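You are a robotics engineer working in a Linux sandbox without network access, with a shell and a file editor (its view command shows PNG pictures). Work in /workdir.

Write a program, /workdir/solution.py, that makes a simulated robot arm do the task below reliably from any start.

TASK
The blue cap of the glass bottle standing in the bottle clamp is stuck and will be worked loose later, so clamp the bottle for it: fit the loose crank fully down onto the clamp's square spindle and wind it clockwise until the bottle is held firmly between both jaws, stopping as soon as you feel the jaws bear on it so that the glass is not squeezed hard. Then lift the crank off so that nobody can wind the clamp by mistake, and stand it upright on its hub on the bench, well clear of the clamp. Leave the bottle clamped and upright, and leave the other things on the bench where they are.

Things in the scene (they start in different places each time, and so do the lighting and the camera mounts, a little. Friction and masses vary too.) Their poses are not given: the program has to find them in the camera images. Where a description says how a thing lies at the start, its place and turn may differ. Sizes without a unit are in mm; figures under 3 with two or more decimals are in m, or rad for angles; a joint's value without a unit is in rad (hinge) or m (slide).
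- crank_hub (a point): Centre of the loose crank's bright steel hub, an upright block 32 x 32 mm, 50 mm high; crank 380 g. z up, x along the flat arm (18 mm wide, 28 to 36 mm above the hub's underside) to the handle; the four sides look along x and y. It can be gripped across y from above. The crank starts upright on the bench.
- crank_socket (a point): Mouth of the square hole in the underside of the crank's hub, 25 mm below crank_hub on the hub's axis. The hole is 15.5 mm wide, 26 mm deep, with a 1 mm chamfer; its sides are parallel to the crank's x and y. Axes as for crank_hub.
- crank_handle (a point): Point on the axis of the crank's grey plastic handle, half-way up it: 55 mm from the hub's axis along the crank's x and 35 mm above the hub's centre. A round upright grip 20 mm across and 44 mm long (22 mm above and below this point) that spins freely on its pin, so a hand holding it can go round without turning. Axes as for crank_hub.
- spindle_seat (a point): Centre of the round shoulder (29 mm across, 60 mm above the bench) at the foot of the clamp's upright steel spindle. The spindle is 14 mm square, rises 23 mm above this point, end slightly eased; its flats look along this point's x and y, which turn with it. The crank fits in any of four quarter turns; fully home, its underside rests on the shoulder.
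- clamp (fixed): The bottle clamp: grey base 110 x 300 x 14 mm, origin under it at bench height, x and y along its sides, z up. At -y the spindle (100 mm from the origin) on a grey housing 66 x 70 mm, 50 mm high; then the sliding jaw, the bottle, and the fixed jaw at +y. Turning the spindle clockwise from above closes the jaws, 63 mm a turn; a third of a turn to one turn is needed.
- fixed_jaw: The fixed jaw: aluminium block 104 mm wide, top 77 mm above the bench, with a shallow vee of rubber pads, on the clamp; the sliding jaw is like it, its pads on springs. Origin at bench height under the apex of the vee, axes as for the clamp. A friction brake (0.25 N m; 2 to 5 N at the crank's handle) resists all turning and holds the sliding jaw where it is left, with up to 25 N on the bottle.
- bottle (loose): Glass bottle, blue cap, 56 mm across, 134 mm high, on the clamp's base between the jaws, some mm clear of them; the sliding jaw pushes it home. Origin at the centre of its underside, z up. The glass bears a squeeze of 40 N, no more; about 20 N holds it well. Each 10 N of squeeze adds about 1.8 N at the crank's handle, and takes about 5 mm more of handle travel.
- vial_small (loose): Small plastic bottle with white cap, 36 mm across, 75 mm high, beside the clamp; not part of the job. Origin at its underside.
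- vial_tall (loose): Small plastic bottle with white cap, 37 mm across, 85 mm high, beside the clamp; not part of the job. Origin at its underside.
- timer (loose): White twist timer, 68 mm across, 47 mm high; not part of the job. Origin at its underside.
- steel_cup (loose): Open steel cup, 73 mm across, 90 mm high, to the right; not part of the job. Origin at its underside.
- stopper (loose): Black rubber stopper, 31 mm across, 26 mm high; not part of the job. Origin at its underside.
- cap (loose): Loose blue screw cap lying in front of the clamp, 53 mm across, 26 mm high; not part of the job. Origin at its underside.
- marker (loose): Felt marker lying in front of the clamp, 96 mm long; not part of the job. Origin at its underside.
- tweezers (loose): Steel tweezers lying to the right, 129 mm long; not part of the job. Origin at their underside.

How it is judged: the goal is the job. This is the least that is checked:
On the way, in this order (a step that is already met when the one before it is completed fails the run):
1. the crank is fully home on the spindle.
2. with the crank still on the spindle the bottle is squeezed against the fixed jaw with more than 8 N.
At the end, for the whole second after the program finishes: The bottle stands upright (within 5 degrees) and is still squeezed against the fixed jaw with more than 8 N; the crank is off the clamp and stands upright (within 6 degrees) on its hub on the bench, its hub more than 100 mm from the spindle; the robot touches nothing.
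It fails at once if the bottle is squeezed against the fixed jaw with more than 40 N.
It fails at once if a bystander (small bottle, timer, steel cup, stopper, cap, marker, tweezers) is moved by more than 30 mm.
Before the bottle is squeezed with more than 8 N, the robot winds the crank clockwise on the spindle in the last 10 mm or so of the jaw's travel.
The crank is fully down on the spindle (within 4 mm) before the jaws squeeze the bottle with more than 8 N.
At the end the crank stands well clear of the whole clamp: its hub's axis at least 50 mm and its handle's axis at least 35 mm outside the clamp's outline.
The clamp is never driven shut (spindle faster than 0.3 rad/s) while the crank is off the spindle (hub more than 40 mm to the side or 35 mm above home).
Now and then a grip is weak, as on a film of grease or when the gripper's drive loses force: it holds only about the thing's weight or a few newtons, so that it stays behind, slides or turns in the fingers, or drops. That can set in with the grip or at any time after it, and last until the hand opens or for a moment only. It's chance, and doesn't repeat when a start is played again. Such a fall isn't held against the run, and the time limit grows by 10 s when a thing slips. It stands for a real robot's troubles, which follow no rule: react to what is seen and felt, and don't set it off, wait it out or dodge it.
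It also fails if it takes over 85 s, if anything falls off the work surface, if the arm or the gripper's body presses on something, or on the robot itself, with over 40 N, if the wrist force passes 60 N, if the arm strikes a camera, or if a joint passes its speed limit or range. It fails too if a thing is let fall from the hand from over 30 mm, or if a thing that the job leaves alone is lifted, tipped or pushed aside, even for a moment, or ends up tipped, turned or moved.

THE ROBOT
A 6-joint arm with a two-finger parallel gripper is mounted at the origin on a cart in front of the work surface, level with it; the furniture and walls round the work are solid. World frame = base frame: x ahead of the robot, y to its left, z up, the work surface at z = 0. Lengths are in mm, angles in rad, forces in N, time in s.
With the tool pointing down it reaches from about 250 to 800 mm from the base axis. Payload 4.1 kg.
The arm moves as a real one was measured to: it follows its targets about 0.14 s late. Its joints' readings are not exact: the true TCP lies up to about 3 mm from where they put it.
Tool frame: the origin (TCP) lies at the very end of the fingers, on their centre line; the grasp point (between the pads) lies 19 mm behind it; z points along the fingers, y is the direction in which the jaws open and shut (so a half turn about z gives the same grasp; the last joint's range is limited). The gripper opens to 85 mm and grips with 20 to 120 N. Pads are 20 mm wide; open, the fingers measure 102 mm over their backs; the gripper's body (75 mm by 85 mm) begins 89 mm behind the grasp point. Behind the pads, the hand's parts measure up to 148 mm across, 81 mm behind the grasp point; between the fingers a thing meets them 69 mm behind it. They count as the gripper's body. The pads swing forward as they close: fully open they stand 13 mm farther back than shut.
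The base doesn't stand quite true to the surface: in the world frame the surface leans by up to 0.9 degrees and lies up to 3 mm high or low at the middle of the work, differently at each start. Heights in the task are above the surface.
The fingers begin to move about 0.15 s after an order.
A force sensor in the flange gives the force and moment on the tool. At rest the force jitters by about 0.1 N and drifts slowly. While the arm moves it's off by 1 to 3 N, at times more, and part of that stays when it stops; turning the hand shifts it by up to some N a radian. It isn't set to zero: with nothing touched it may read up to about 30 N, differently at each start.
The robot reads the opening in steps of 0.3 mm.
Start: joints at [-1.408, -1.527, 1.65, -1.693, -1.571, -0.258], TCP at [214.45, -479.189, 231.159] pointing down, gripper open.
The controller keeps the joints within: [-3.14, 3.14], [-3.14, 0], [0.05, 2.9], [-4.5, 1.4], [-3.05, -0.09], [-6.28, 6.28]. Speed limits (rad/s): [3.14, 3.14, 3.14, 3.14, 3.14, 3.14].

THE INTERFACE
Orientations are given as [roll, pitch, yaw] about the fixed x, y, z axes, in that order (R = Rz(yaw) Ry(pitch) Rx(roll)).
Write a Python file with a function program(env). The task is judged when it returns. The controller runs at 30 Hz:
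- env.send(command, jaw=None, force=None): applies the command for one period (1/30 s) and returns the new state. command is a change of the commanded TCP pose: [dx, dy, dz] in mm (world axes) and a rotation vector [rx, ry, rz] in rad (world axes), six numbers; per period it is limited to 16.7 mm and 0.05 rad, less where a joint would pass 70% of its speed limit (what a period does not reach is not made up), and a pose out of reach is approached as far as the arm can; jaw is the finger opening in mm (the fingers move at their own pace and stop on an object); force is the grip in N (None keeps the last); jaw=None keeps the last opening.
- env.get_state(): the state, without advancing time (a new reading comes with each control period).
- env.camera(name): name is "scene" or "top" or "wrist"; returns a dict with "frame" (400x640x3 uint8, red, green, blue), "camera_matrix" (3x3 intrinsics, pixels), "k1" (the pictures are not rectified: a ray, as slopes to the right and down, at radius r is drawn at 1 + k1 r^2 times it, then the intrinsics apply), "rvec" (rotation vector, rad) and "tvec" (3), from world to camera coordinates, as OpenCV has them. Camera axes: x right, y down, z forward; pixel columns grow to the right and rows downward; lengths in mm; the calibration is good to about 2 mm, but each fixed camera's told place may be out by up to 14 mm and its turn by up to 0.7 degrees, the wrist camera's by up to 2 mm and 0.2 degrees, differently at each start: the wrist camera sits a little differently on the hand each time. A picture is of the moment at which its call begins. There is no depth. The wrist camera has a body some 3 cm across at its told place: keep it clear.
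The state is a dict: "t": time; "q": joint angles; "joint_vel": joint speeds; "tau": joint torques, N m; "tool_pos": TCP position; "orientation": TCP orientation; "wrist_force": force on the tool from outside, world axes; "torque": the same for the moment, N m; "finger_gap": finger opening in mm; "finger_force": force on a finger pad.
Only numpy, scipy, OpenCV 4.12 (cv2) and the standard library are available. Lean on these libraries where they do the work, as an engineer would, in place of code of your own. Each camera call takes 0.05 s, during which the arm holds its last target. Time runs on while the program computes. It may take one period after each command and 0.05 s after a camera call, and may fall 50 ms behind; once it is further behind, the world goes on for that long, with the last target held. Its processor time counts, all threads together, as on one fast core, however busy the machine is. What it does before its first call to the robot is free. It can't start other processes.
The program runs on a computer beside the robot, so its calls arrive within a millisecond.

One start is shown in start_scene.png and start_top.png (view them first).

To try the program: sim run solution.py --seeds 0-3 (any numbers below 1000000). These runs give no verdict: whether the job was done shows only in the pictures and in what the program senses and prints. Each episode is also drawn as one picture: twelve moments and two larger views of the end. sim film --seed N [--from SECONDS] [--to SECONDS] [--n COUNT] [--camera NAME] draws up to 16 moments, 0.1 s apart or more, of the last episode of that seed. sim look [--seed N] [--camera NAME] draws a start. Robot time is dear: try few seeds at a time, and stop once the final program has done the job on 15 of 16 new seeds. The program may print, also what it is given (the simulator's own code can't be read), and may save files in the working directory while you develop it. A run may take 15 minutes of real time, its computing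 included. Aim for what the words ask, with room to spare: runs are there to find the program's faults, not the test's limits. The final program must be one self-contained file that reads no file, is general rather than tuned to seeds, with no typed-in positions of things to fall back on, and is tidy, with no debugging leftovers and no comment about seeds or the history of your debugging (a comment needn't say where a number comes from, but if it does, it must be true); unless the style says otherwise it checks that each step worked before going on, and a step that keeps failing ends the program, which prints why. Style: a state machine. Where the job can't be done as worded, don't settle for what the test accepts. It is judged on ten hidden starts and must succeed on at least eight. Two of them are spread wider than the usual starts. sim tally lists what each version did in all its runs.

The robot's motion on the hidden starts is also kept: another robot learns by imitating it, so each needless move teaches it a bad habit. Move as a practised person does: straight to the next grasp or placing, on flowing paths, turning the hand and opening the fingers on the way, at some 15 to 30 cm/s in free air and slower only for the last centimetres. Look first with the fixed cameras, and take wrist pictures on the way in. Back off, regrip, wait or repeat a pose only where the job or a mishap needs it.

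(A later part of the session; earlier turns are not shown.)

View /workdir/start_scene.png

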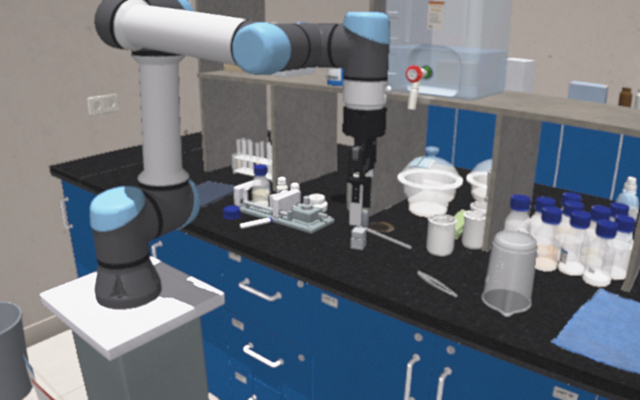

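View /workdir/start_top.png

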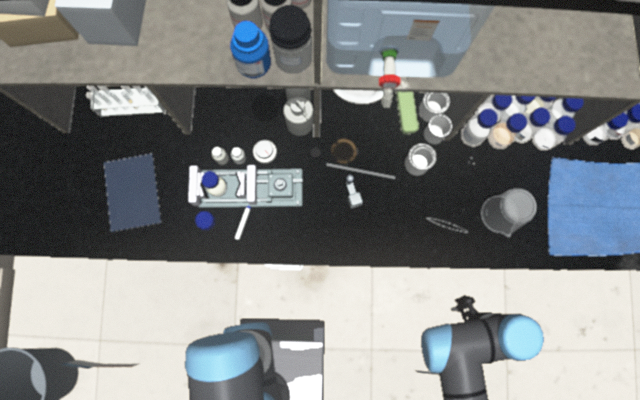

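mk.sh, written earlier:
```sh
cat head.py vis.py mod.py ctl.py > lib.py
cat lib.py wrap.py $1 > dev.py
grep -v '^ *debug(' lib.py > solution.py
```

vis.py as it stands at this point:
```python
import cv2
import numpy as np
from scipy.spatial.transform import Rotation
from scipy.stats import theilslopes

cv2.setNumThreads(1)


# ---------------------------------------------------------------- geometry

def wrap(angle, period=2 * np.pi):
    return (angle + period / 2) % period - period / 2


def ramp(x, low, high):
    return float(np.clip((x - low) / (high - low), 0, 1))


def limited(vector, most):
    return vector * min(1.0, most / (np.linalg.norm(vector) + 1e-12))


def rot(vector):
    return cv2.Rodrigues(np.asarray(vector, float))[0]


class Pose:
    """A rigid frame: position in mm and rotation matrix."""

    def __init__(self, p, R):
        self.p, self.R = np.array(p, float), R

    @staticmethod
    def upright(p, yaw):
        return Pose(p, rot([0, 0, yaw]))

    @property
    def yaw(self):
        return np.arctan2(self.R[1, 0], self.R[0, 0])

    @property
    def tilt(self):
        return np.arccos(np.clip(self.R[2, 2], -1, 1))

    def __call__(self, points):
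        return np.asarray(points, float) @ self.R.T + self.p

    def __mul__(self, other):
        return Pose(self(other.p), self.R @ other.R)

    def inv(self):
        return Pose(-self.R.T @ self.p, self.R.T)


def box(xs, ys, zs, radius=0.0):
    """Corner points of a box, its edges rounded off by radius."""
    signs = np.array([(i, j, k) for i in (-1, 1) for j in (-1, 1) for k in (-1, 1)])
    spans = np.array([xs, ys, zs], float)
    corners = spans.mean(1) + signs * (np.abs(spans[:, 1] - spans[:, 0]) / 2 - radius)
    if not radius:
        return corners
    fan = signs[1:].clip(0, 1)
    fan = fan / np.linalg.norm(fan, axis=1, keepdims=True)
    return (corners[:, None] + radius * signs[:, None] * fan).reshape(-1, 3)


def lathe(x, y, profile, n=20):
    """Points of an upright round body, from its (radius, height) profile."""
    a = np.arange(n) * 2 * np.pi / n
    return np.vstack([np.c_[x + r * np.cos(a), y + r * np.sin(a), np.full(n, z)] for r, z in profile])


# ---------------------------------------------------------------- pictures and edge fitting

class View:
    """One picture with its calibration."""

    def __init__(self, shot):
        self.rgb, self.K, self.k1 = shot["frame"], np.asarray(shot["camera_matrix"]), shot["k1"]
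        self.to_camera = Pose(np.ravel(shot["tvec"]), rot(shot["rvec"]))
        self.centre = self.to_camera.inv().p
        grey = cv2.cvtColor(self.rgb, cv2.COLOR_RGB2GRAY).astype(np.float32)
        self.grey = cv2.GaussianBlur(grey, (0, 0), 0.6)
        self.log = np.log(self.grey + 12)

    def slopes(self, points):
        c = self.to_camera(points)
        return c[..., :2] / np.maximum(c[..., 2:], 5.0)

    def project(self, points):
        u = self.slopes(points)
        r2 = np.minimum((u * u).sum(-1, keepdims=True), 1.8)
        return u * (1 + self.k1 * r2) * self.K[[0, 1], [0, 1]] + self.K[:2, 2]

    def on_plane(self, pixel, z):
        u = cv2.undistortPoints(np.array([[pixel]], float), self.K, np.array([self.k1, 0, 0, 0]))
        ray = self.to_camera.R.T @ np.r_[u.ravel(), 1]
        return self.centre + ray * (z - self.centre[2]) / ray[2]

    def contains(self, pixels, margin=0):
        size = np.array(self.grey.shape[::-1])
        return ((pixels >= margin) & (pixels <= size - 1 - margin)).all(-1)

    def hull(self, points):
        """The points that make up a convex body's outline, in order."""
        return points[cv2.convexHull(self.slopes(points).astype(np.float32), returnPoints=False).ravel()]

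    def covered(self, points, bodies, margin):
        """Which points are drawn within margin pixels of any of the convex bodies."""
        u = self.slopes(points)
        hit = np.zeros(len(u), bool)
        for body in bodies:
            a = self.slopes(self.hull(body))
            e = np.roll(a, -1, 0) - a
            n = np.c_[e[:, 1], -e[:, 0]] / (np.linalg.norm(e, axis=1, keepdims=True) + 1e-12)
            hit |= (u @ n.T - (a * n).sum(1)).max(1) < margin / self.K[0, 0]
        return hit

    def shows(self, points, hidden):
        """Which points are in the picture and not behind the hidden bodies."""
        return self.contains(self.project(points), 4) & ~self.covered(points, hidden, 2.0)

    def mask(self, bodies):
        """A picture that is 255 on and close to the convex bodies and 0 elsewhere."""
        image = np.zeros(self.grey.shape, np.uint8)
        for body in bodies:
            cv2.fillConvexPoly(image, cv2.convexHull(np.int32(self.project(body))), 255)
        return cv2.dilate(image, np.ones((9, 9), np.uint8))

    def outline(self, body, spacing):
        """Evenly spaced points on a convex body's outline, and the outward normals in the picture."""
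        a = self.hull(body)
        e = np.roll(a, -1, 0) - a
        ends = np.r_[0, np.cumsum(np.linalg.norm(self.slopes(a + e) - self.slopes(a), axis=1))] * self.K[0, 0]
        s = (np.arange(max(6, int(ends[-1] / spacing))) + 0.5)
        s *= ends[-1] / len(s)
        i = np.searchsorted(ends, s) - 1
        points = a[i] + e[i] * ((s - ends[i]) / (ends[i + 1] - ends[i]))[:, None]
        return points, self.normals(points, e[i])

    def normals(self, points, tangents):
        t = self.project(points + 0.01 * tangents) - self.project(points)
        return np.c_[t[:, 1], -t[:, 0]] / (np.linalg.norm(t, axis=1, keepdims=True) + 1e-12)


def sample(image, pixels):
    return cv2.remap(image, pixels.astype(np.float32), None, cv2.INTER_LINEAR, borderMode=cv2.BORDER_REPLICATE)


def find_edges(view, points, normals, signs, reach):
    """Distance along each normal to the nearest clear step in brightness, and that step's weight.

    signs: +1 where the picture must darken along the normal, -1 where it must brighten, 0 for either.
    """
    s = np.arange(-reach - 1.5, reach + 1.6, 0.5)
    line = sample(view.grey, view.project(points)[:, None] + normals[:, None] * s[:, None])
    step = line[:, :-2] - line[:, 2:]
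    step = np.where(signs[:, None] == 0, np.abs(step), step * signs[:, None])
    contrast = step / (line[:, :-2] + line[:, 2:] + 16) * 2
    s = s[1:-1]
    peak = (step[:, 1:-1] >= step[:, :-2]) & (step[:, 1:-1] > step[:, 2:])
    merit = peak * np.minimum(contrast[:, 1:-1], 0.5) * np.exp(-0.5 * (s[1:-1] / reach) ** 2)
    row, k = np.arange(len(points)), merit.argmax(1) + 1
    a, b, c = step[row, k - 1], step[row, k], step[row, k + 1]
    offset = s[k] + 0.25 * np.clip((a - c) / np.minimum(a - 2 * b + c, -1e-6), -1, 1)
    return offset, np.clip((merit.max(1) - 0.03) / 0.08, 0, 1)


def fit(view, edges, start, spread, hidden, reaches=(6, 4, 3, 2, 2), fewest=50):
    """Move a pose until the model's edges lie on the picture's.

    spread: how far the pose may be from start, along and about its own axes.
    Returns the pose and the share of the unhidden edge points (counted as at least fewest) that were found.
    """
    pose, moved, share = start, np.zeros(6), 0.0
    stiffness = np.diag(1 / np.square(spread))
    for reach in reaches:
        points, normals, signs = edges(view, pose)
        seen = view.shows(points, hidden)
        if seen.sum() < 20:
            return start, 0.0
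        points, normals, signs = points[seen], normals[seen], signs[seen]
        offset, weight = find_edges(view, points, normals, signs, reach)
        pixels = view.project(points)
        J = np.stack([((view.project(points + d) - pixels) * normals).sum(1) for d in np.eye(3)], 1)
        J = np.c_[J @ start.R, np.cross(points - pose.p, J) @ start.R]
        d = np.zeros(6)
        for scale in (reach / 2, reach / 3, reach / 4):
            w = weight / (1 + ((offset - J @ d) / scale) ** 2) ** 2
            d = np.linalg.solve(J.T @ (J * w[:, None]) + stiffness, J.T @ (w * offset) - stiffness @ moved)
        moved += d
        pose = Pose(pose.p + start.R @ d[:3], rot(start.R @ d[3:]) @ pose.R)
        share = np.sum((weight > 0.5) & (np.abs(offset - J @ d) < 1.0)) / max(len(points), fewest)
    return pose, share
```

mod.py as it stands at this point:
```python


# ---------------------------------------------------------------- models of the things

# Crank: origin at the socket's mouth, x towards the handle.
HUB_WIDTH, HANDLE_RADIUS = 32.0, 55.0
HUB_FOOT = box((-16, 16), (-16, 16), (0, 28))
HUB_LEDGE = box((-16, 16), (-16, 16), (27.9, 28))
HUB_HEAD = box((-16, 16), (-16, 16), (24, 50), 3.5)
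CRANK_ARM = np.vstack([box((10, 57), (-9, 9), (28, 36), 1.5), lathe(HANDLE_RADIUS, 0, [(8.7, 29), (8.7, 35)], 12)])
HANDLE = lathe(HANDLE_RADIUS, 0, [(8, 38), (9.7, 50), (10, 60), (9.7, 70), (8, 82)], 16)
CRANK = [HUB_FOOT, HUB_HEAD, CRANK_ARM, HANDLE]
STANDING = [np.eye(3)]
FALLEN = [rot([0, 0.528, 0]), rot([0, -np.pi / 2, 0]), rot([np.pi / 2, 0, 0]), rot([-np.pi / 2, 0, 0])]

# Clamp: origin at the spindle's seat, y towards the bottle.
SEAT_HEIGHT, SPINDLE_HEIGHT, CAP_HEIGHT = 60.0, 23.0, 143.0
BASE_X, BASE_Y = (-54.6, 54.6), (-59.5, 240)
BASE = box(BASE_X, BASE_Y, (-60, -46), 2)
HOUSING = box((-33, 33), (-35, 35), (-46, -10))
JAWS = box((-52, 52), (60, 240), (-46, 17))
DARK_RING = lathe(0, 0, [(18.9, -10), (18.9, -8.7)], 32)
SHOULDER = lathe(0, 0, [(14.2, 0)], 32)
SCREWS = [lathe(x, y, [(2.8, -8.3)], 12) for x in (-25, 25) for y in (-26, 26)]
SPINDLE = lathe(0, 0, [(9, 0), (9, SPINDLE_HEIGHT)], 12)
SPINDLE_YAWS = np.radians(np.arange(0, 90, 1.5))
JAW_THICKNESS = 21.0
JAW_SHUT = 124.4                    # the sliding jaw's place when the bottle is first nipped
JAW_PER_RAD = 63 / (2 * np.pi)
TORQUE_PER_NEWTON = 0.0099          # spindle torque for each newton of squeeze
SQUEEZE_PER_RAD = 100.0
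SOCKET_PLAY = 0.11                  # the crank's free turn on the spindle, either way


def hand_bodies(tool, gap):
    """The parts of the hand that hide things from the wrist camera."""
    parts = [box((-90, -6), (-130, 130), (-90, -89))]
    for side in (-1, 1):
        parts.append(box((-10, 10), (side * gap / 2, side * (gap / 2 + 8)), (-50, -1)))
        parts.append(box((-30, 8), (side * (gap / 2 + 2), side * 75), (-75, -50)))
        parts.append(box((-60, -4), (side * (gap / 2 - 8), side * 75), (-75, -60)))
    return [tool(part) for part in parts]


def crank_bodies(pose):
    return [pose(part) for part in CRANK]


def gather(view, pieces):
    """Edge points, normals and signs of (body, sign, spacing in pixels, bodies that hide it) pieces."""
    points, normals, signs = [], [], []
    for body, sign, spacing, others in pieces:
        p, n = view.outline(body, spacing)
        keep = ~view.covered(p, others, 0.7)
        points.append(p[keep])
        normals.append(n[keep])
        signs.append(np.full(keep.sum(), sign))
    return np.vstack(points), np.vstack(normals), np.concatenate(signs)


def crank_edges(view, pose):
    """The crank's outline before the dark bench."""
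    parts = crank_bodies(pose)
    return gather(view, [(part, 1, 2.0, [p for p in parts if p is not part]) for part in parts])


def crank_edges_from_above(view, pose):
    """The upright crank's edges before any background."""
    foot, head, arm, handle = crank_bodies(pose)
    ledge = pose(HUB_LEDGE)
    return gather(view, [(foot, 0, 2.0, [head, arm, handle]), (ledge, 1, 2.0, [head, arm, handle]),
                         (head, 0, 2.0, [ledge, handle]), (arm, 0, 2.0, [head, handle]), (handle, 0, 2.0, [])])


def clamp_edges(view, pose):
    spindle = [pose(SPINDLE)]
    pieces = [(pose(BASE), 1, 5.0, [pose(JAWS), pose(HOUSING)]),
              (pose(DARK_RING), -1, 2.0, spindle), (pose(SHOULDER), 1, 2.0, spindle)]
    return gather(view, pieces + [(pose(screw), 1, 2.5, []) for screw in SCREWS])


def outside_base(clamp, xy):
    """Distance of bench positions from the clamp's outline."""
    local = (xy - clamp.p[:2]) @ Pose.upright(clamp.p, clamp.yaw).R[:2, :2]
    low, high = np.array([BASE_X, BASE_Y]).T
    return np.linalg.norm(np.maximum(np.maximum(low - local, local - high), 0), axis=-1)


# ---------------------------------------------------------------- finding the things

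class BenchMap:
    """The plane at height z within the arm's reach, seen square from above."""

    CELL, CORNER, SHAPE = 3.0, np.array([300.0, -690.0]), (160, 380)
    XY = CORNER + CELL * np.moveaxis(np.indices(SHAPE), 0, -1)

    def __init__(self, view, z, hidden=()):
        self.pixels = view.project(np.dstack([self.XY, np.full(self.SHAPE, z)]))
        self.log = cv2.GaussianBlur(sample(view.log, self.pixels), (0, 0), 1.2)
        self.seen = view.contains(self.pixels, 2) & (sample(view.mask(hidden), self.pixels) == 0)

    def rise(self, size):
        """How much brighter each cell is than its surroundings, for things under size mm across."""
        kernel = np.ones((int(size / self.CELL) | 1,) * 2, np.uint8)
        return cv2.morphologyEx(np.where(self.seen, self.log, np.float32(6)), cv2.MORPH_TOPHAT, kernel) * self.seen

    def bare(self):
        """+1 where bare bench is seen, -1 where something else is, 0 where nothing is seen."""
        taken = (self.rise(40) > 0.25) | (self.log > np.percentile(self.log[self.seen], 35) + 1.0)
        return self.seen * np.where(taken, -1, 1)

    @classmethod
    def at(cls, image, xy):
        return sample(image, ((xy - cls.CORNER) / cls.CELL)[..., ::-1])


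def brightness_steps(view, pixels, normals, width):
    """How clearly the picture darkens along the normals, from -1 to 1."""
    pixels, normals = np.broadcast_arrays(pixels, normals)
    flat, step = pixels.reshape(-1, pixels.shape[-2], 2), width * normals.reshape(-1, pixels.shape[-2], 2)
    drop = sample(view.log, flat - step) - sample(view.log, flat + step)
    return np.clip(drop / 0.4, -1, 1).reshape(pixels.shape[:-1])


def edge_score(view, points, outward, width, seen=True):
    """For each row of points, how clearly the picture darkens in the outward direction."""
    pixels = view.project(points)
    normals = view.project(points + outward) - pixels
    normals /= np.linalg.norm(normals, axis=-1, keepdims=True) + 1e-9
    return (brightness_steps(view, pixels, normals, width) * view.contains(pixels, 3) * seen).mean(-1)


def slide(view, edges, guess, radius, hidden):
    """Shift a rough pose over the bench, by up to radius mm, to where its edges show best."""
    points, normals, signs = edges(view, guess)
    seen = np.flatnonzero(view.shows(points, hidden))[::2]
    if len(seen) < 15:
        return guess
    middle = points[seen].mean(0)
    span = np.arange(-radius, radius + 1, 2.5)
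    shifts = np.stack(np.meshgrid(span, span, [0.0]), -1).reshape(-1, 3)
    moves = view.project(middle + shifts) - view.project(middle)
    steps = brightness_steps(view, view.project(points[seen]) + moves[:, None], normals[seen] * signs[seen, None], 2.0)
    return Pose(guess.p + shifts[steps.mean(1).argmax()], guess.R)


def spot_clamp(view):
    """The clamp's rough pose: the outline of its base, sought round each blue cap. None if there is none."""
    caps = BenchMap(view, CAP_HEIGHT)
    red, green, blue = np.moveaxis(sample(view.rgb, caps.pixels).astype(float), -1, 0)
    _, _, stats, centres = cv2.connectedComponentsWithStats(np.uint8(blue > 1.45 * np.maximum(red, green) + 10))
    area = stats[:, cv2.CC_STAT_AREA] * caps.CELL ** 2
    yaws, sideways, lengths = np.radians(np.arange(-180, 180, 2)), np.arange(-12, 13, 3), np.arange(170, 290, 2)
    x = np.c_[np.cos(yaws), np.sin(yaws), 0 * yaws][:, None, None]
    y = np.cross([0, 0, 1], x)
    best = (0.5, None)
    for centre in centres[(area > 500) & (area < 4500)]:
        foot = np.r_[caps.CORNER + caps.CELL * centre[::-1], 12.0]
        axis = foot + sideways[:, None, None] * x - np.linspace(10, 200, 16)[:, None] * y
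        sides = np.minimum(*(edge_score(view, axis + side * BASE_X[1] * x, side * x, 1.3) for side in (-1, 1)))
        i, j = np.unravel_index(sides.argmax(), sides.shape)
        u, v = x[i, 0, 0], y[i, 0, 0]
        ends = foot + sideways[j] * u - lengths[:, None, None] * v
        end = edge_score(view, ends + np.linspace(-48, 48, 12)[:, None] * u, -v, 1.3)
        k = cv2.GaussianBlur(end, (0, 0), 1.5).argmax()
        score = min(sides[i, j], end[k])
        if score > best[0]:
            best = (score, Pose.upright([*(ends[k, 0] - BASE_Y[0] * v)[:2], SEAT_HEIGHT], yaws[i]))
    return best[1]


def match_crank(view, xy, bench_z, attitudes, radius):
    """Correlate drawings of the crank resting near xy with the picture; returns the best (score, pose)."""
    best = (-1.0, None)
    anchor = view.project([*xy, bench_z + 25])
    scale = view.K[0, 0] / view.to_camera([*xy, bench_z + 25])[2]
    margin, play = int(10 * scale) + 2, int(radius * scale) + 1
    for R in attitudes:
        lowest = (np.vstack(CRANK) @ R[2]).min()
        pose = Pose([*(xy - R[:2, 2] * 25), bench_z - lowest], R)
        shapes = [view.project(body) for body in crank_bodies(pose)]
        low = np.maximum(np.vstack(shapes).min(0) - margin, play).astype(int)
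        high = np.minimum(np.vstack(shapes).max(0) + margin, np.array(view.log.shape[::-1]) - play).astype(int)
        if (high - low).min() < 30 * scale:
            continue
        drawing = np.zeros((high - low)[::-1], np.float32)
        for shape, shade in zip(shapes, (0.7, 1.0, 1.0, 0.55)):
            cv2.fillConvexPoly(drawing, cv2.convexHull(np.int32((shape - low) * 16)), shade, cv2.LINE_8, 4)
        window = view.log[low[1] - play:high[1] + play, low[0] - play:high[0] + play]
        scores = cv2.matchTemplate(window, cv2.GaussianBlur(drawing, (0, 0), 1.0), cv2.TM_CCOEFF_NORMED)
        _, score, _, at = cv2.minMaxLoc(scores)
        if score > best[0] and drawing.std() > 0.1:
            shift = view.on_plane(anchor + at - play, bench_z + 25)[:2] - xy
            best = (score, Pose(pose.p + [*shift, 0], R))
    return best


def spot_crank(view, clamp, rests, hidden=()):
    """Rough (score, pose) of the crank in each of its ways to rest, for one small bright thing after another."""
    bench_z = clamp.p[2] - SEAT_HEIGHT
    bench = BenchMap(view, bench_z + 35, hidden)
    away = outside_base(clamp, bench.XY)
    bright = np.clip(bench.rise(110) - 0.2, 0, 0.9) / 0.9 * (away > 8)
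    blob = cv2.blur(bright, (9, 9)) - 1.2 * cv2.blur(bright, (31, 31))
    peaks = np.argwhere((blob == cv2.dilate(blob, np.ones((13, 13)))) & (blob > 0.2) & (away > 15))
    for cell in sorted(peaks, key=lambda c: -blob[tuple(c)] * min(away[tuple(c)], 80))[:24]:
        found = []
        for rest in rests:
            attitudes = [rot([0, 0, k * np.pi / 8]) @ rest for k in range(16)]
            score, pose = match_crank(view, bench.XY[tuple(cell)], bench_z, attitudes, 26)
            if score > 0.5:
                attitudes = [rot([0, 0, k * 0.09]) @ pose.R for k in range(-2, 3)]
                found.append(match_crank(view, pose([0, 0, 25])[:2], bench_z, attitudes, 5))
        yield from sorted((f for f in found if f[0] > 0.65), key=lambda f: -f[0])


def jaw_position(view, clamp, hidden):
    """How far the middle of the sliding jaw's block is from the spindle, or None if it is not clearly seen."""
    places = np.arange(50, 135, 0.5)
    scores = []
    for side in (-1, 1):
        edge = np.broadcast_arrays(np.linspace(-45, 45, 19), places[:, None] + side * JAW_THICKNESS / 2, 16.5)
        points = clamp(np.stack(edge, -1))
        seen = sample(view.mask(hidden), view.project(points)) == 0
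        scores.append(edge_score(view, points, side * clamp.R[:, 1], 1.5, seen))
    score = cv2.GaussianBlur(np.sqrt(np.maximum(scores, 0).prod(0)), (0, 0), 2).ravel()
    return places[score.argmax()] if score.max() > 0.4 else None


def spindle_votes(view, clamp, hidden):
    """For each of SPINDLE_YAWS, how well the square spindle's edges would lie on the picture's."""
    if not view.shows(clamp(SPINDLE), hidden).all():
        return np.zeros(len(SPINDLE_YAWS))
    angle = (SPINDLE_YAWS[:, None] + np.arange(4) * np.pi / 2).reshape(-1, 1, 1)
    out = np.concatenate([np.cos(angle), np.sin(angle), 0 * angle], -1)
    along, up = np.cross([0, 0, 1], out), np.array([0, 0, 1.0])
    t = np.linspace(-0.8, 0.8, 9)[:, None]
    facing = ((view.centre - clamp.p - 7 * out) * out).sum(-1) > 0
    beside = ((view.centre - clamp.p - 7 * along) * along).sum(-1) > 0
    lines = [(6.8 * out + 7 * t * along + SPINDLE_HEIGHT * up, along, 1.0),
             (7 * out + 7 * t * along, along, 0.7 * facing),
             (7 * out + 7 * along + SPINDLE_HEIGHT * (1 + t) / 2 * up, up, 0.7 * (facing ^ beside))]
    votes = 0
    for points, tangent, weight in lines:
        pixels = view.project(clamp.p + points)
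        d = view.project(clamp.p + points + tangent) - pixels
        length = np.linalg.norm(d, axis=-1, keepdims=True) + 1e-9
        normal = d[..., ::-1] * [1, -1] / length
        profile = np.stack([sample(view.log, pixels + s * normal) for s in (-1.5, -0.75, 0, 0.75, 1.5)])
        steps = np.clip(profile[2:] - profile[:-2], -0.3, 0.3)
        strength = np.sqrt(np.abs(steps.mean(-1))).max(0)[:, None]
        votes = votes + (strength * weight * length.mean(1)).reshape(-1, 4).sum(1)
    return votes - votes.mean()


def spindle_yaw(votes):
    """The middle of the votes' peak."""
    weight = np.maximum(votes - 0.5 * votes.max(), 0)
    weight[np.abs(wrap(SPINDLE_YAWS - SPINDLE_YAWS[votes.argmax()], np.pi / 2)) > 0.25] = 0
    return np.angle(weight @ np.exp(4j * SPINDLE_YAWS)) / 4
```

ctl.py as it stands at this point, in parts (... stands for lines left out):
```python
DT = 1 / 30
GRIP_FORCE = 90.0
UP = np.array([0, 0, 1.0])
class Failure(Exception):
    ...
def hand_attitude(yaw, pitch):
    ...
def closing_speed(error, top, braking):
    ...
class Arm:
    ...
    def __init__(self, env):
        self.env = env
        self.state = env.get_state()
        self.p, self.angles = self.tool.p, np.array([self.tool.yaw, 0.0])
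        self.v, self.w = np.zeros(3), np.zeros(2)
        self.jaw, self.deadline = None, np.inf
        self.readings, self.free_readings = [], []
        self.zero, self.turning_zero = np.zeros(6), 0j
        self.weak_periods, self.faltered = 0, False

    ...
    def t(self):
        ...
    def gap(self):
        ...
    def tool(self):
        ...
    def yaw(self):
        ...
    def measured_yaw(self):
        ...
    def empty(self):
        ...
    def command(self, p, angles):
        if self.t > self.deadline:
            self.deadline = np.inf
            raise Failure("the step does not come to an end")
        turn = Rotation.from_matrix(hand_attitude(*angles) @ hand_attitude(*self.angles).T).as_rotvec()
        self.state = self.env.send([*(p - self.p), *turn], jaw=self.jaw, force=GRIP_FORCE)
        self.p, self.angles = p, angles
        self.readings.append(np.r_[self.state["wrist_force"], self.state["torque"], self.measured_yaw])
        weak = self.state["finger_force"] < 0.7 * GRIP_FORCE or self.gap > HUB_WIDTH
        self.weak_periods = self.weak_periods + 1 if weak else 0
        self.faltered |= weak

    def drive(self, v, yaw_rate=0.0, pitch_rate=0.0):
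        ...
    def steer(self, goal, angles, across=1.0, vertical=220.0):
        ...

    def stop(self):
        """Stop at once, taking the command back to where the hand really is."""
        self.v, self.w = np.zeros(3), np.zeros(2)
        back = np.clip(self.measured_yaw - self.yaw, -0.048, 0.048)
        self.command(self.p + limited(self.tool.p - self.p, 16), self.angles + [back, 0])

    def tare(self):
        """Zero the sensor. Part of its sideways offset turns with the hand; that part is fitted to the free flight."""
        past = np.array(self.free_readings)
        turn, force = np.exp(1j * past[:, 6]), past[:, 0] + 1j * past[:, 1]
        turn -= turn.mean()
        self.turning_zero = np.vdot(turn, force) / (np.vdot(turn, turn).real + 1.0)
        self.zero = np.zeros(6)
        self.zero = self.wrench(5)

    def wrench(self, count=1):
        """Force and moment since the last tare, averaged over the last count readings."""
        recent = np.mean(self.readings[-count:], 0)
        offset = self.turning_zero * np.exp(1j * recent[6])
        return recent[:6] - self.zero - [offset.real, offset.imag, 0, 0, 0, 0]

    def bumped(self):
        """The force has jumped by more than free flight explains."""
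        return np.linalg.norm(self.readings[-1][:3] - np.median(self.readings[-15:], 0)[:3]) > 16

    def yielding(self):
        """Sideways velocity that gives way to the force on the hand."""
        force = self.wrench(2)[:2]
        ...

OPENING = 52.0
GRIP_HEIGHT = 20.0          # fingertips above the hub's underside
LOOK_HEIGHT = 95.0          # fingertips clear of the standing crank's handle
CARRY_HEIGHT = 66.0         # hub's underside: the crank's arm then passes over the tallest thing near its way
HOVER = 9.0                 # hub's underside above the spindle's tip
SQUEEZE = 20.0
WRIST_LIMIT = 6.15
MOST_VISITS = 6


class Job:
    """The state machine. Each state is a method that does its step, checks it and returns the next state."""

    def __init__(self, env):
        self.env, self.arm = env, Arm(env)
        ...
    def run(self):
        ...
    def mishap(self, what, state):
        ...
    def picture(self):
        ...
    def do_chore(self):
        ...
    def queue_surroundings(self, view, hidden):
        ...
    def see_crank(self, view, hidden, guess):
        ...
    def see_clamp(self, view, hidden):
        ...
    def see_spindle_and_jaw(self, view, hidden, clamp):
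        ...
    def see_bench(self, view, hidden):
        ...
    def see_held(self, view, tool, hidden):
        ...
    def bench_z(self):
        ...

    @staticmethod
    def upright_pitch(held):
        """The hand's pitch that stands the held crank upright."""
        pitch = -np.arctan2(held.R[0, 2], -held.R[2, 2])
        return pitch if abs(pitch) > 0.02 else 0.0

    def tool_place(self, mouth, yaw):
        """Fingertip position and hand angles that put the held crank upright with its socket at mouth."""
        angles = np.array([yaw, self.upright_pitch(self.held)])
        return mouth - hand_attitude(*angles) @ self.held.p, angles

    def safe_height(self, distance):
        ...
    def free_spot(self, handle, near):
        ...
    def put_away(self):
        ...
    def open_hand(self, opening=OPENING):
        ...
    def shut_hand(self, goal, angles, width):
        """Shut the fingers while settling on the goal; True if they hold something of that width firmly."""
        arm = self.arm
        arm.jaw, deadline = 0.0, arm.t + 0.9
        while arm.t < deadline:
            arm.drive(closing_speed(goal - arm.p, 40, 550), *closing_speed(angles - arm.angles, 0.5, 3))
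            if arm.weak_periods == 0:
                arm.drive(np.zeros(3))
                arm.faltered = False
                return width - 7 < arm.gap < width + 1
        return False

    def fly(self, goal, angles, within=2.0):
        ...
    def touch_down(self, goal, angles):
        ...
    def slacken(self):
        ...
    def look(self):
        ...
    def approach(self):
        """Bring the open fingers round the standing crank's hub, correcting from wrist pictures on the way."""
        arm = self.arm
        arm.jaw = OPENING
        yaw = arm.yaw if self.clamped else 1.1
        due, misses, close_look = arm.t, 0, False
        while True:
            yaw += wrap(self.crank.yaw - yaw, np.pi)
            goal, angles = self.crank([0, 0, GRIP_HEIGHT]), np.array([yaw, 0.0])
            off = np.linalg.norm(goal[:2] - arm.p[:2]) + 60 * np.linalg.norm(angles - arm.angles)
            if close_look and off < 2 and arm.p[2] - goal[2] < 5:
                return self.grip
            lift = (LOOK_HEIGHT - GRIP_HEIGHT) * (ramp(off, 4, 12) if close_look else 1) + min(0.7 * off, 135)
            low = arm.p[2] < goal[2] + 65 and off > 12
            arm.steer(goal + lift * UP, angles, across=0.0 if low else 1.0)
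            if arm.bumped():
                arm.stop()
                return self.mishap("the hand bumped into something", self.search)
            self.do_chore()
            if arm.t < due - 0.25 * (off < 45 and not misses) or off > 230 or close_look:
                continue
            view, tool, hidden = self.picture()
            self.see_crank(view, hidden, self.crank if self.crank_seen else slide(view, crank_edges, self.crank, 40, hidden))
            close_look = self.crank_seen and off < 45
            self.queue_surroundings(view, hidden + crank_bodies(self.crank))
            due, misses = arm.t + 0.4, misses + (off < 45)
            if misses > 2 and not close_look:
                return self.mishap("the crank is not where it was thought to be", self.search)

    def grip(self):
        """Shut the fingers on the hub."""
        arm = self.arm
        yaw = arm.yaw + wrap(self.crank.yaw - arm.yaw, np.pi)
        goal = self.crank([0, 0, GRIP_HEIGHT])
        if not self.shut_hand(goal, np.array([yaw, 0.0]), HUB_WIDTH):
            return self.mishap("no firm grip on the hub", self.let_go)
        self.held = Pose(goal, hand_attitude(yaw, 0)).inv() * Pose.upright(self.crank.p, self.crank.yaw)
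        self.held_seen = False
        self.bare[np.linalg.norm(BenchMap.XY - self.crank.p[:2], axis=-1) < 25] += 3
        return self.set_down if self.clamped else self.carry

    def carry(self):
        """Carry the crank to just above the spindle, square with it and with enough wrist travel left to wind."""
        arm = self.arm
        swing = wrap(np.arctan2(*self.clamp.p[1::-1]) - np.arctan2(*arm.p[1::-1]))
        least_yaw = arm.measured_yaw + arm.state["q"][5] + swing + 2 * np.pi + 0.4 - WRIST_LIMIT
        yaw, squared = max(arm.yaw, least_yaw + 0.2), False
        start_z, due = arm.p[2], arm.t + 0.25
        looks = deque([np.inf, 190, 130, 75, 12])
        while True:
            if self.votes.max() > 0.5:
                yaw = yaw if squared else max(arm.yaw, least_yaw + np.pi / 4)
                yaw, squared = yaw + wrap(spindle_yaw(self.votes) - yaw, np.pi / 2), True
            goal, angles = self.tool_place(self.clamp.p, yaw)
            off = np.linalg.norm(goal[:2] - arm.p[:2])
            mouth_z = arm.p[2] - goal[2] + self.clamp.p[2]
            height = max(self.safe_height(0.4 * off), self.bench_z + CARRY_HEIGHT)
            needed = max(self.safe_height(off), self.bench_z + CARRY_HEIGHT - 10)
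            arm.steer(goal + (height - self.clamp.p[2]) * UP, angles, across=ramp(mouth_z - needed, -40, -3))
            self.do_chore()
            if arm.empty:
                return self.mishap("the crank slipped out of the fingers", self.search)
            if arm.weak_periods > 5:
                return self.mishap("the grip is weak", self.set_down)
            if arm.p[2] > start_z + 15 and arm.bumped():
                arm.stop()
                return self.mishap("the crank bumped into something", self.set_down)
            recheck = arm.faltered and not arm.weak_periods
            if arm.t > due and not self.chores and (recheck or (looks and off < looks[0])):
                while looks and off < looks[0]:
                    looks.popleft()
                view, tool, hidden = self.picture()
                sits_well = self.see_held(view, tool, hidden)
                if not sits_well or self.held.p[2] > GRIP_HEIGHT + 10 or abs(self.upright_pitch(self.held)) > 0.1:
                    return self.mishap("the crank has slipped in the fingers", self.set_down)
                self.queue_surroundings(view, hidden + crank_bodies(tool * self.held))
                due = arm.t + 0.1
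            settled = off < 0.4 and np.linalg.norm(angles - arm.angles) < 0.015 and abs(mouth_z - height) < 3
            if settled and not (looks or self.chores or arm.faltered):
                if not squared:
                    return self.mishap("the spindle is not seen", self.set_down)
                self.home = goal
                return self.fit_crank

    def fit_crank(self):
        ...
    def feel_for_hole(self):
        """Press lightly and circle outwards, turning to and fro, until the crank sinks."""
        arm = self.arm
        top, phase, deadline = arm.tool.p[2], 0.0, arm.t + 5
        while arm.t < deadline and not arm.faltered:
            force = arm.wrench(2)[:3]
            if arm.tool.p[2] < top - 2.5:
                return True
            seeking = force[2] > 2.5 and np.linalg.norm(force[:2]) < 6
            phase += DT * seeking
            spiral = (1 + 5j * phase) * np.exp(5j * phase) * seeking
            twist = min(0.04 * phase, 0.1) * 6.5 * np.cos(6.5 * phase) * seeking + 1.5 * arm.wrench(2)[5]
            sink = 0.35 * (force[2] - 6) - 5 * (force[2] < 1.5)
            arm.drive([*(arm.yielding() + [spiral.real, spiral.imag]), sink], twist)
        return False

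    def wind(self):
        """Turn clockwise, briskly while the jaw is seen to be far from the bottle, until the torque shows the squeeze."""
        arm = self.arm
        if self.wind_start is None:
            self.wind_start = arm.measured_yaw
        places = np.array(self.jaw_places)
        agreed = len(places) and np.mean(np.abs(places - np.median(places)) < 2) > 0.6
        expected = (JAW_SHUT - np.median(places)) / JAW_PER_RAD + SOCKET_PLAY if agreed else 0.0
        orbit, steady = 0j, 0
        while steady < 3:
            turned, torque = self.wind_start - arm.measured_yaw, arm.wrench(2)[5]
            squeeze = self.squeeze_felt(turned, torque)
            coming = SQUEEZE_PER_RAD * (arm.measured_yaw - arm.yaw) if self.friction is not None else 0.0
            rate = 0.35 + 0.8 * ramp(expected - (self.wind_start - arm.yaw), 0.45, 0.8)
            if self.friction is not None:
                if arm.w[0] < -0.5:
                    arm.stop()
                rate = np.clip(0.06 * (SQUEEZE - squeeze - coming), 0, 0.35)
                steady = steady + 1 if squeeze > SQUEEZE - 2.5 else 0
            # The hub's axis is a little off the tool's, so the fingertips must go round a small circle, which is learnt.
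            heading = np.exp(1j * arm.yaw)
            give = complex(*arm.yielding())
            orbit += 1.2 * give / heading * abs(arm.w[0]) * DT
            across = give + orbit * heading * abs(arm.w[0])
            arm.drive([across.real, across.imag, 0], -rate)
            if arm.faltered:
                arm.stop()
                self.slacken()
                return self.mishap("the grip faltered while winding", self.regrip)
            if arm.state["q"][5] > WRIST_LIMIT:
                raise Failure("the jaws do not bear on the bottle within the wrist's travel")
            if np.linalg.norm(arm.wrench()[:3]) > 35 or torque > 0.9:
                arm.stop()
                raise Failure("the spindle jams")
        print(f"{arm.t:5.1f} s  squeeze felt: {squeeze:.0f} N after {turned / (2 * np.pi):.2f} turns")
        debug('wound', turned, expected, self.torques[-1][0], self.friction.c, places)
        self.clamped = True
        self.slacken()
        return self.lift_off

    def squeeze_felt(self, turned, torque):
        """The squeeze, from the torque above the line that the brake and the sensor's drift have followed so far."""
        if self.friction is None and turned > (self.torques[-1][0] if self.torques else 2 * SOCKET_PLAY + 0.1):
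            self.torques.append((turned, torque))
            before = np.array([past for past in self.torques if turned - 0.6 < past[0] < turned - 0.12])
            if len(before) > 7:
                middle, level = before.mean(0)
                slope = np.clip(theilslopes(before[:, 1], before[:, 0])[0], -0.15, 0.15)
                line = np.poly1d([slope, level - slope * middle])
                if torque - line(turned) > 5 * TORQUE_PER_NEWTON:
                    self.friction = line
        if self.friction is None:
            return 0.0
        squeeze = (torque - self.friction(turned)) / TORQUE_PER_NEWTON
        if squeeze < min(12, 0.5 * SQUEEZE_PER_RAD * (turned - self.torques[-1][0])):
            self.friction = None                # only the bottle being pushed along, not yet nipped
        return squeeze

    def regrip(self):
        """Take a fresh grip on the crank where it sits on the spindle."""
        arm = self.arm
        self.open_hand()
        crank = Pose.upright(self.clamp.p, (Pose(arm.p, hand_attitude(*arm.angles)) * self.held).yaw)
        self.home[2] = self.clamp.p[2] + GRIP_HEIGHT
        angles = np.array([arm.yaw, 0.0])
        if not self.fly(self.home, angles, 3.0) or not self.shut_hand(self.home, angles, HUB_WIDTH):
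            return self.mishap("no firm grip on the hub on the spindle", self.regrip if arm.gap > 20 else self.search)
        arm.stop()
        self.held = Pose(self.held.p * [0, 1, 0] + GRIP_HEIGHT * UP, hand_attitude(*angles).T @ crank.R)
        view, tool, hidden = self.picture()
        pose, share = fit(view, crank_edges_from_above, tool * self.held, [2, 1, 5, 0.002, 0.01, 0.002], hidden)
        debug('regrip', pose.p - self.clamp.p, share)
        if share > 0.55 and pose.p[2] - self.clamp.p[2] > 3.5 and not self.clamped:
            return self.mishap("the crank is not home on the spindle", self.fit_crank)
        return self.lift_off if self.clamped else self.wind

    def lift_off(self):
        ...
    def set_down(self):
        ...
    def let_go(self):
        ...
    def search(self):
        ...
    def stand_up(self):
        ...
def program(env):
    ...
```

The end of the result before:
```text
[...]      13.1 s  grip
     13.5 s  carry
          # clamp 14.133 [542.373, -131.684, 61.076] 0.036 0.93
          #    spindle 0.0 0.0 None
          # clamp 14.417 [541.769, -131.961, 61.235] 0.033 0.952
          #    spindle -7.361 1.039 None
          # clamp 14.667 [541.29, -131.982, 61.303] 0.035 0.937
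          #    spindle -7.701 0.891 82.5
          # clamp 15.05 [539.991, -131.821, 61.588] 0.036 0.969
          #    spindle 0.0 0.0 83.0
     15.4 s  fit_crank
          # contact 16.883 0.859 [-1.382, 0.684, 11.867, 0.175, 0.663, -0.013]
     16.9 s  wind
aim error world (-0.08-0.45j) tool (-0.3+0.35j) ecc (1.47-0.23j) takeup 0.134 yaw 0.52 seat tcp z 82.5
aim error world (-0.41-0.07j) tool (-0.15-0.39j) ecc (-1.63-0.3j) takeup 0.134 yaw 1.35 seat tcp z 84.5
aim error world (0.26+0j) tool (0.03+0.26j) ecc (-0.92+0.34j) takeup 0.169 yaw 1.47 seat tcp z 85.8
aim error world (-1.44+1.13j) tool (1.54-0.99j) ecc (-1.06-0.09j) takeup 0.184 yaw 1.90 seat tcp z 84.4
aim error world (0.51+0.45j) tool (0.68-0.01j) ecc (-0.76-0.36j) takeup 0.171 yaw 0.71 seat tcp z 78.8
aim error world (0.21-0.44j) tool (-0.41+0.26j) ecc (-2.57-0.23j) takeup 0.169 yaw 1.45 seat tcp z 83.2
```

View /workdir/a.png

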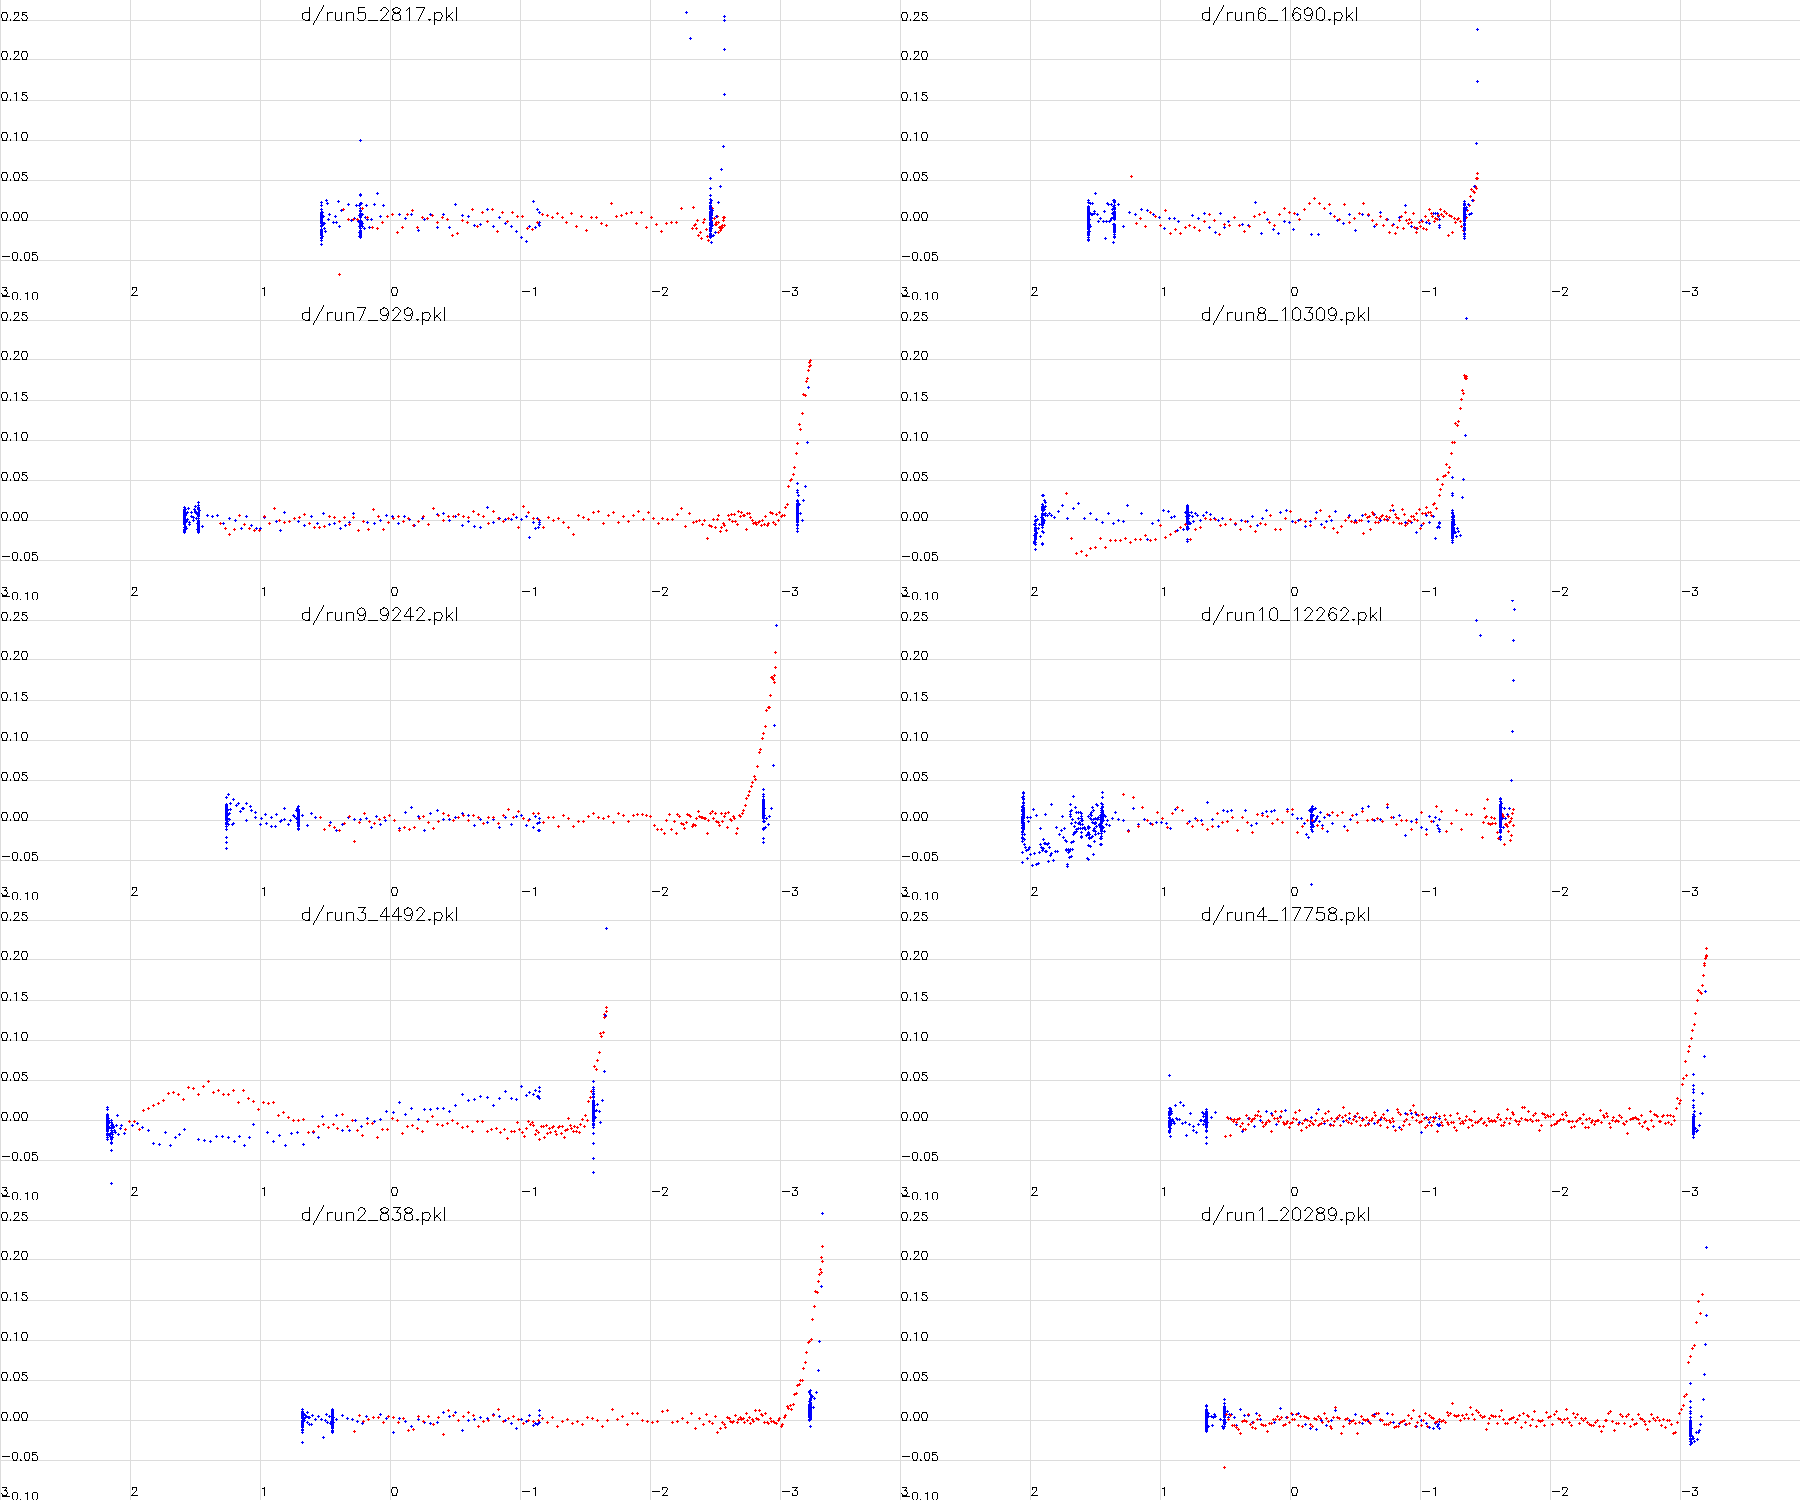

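```bash
cd /workdir; python3 - <<'E'
s=open('vis.py').read()
s=s.replace("from scipy.stats import theilslopes\n","")
s=s.replace('''def rot(vector):''','''def wave(yaw):
    return np.stack([np.ones_like(yaw), np.cos(yaw), np.sin(yaw)], -1)


def fit_wave(yaws, values, weights, restraint):
    """Coefficients of wave(yaw) that fit the values; restraint holds the sine and cosine parts small."""
    A = wave(yaws)
    return np.linalg.solve(A.T @ (A * weights[:, None]) + np.diag([0, restraint, restraint]), A.T @ (weights * values))


def rot(vector):''')
open('vis.py','w').write(s)
s=open('mod.py').read()
s=s.replace("JAW_SHUT = 124.4","JAW_SHUT = 125.1")
open('mod.py','w').write(s)
s=open('ctl.py').read()
a=s.index('    def tare'); b=s.index('    def bumped')
s=s[:a]+'''    def tare(self):
        """Zero the sensor. Its offsets go round with the hand's yaw; how they do is fitted to the free flight."""
        past = np.array(self.free_readings)
        turn, force = np.exp(1j * past[:, 4]), past[:, 0] + 1j * past[:, 1]
        turn -= turn.mean()
        self.force_drift = np.vdot(turn, force) / (np.vdot(turn, turn).real + 1.0)
        self.twist_drift = fit_wave(past[:, 4], past[:, 3], np.ones(len(past)), 0.002)
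        self.zero = np.zeros(4)
        self.zero = self.felt(5)

    def felt(self, count=1):
        """Force (x, y, z) and twist about the hand's axis since the last tare, over the last count readings."""
        recent = np.mean(self.readings[-count:], 0)
        drift = self.force_drift * np.exp(1j * recent[4])
        return recent[:4] - self.zero - [drift.real, drift.imag, 0, wave(recent[4]) @ self.twist_drift]

'''+s[b:]
s=s.replace("self.zero, self.turning_zero = np.zeros(6), 0j","self.zero, self.force_drift, self.twist_drift = np.zeros(4), 0j, np.zeros(3)")
s=s.replace('''        self.readings.append(np.r_[self.state["wrist_force"], self.state["torque"], self.measured_yaw])''','''        twist = -self.tool.R[:, 2] @ self.state["torque"]
        self.readings.append(np.r_[self.state["wrist_force"], twist, self.measured_yaw])''')
s=s.replace(" + 1.5 * arm.wrench(2)[5]","").replace("wrench(2)[5]","wrench(2)[3]").replace(".wrench(",".felt(")
a=s.index('    def squeeze_felt'); b=s.index('    def regrip')
s=s[:a]+'''    def squeeze_felt(self, turned, torque):
        """The squeeze, from the torque above the course that the brake and the sensor's drift have taken so far."""
        if self.friction is None and turned > (self.torques[-1][0] if self.torques else 2 * SOCKET_PLAY + 0.1):
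            self.torques.append((turned, torque))
            angles, torques = np.array(self.torques).T
            before = angles < turned - 0.12
            if before.sum() > 7:
                course = fit_wave(angles, torques, before * np.exp(angles - turned), 0.05)
                if torque - wave(turned) @ course > 5 * TORQUE_PER_NEWTON:
                    self.friction = course
        if self.friction is None:
            return 0.0
        squeeze = (torque - wave(turned) @ self.friction) / TORQUE_PER_NEWTON
        if squeeze < min(12, 0.5 * SQUEEZE_PER_RAD * (turned - self.torques[-1][0])):
            self.friction = None                # only the bottle being pushed along, not yet nipped
        return squeeze

'''+s[b:]
s=s.replace("self.friction.c, places)","self.friction, self.jaw_places)")
s=s.replace('''        places = np.array(self.jaw_places)
        agreed = len(places) and np.mean(np.abs(places - np.median(places)) < 2) > 0.6
        expected = (JAW_SHUT - np.median(places)) / JAW_PER_RAD + SOCKET_PLAY if agreed else 0.0
''','''        expected = self.turn_seen() or 0.0
''').replace("0.45, 0.8)","0.3, 0.65)")
s=s.replace('''    def tool_place(''','''    def turn_seen(self):
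        """How far the crank must turn to nip the bottle, by the jaw's place; None if that was not seen for sure."""
        places = np.array(self.jaw_places)
        if len(places) and np.mean(np.abs(places - np.median(places)) < 2) > 0.6:
            return (JAW_SHUT - np.median(places)) / JAW_PER_RAD + SOCKET_PLAY
        return None

    def tool_place(''')
s=s.replace('''        least_yaw = arm.measured_yaw + arm.state["q"][5] + swing + 2 * np.pi + 0.4 - WRIST_LIMIT
        yaw, squared = max(arm.yaw, least_yaw + 0.2), False
''','''        limit_yaw = arm.measured_yaw + arm.state["q"][5] + swing - WRIST_LIMIT
''').replace('''            if self.votes.max() > 0.5:
                yaw = yaw if squared else max(arm.yaw, least_yaw + np.pi / 4)
                yaw, squared = yaw + wrap(spindle_yaw(self.votes) - yaw, np.pi / 2), True
''','''            least_yaw = max(limit_yaw + (self.turn_seen() or 2 * np.pi - 0.3) + 0.7, LEAST_VIEWING_YAW)
            yaw, squared = max(arm.yaw, least_yaw), self.votes.max() > 0.5
            if squared:
                yaw = max(arm.yaw, least_yaw + np.pi / 4)
                yaw += wrap(spindle_yaw(self.votes) - yaw, np.pi / 2)
''').replace('''            if arm.t > due and not self.chores and (recheck or (looks and off < looks[0])):
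                while looks and off < looks[0]:''','''            to_go = max(off, 80 * abs(yaw - arm.yaw))
            if arm.t > due and not self.chores and (recheck or (looks and to_go < looks[0])):
                while looks and to_go < looks[0]:''').replace("[np.inf, 190, 130, 75, 12]","[np.inf, 170, 95, 10]")
s=s.replace("WRIST_LIMIT = 6.15\n","WRIST_LIMIT = 6.15\nLEAST_VIEWING_YAW = -0.45   # turned further clockwise, the hand hides what it is moving towards\n")
s=s.replace("off < 2 and arm.p[2] - goal[2] < 5","off < 2 and arm.p[2] - goal[2] < 3").replace('''        goal = self.crank([0, 0, GRIP_HEIGHT])
        if not self.shut_hand''','''        goal = np.r_[self.crank.p[:2], arm.p[2]]
        if not self.shut_hand''').replace("arm.t + 0.9","arm.t + 0.7")
s=s.replace("goal, angles = self.crank([0, 0, GRIP_HEIGHT]), np.array([yaw, 0.0])","goal, angles = self.crank.p + (GRIP_HEIGHT - 2) * UP, np.array([yaw, 0.0])")
open('ctl.py','w').write(s)
E
sh mk.sh; cat > t12.py <<'E'
from lib import *
import pickle,sys,glob
class E:
    def __init__(s,st): s.s=st
    def get_state(s): return s.s
for k in range(1,11):
    log,_=pickle.load(open(glob.glob(f'd/run{k}_*')[0],'rb')); S=[l[2] for l in log]
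    yaw=np.unwrap([s['orientation'][2] for s in S]); P=np.array([s['tool_pos'] for s in S]); w=np.array([l[0][5] for l in log])
    on=(P[:,2]<92)&(P[:,2]>75)&(np.abs(np.gradient(P[:,2]))<.1)&(w<-1e-3); I=np.flatnonzero(on); I=I[I>=I[np.flatnonzero(np.diff(I)==1)[0]]]
    ih=np.flatnonzero(P[:I[0],2]>P[I[0],2]+30)[-1]
    j=Job(E(S[0])); a=j.arm; out=[]; base=[]
    for i,s in enumerate(S[:I[-1]+6]):
        a.state=s; a.readings.append(np.r_[s['wrist_force'],-a.tool.R[:,2]@s['torque'],yaw[i]])
        if i<ih and not(k==10 and 140<i<330): a.free_readings.append(a.readings[-1])
        if i==ih: a.tare()
        if i>=I[0]:
            t=yaw[I[0]]-yaw[i]; q=j.squeeze_felt(t,a.felt(2)[3])
            if q: out.append((round(t,2),round(q)))
            if t>.35: base.append(a.felt(2)[3])
    print(k,np.round(base[::max(1,len(base)//10)],3),np.array(out)[::3].tolist())
E
python3 t12.py
```

```text
1 [0.254 0.26  0.25  0.26  0.273 0.287 0.282 0.295 0.296 0.295 0.439] [[3.71, 6.0], [3.75, 10.0], [3.8, 15.0], [3.84, 17.0], [3.85, 19.0]]
2 [0.27  0.263 0.27  0.266 0.265 0.267 0.268 0.275 0.259 0.323 0.46 ] [[3.62, 6.0], [3.66, 9.0], [3.69, 11.0], [3.73, 16.0], [3.75, 19.0], [3.77, 20.0], [3.77, 22.0]]
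3 [0.252 0.243 0.251 0.249 0.267 0.256 0.254 0.25  0.254 0.342] [[3.75, 7.0], [3.78, 9.0], [3.81, 12.0], [3.83, 14.0], [3.84, 15.0], [3.84, 4.0]]
4 [0.257 0.261 0.261 0.26  0.262 0.26  0.27  0.261 0.262 0.27 ] [[3.68, 6.0], [3.72, 9.0], [3.75, 12.0], [3.79, 16.0], [3.81, 17.0], [3.83, 20.0], [3.85, 21.0], [3.85, 22.0], [3.84, -4.0]]
5 [0.268 0.26  0.259 0.27  0.268 0.285 0.268 0.272 0.262 0.269 0.28 ] []
6 [0.279 0.283 0.284 0.298 0.277 0.279 0.275 0.283 0.279 0.314 0.327] [[2.79, 5.0], [2.8, 6.0], [2.8, 1.0]]
7 [0.265 0.265 0.266 0.275 0.272 0.267 0.267 0.269 0.266 0.337] [[4.56, 5.0], [4.6, 8.0], [4.63, 12.0], [4.67, 16.0], [4.69, 19.0], [4.7, 20.0], [4.71, 19.0]]
8 [0.248 0.261 0.275 0.268 0.256 0.258 0.265 0.254 0.263 0.314 0.428] [[3.15, 5.0], [3.19, 6.0], [3.22, 10.0], [3.26, 12.0], [3.29, 16.0], [3.31, 18.0], [3.32, 18.0], [3.32, 15.0]]
9 [0.254 0.254 0.265 0.268 0.269 0.254 0.257 0.256 0.255 0.343 0.456] [[3.51, 5.0], [3.54, 8.0], [3.58, 11.0], [3.61, 14.0], [3.64, 17.0], [3.66, 18.0], [3.67, 20.0], [3.68, 20.0]]
10 [0.284 0.272 0.277 0.276 0.276 0.277 0.277 0.284 0.269 0.267 0.282] []
```

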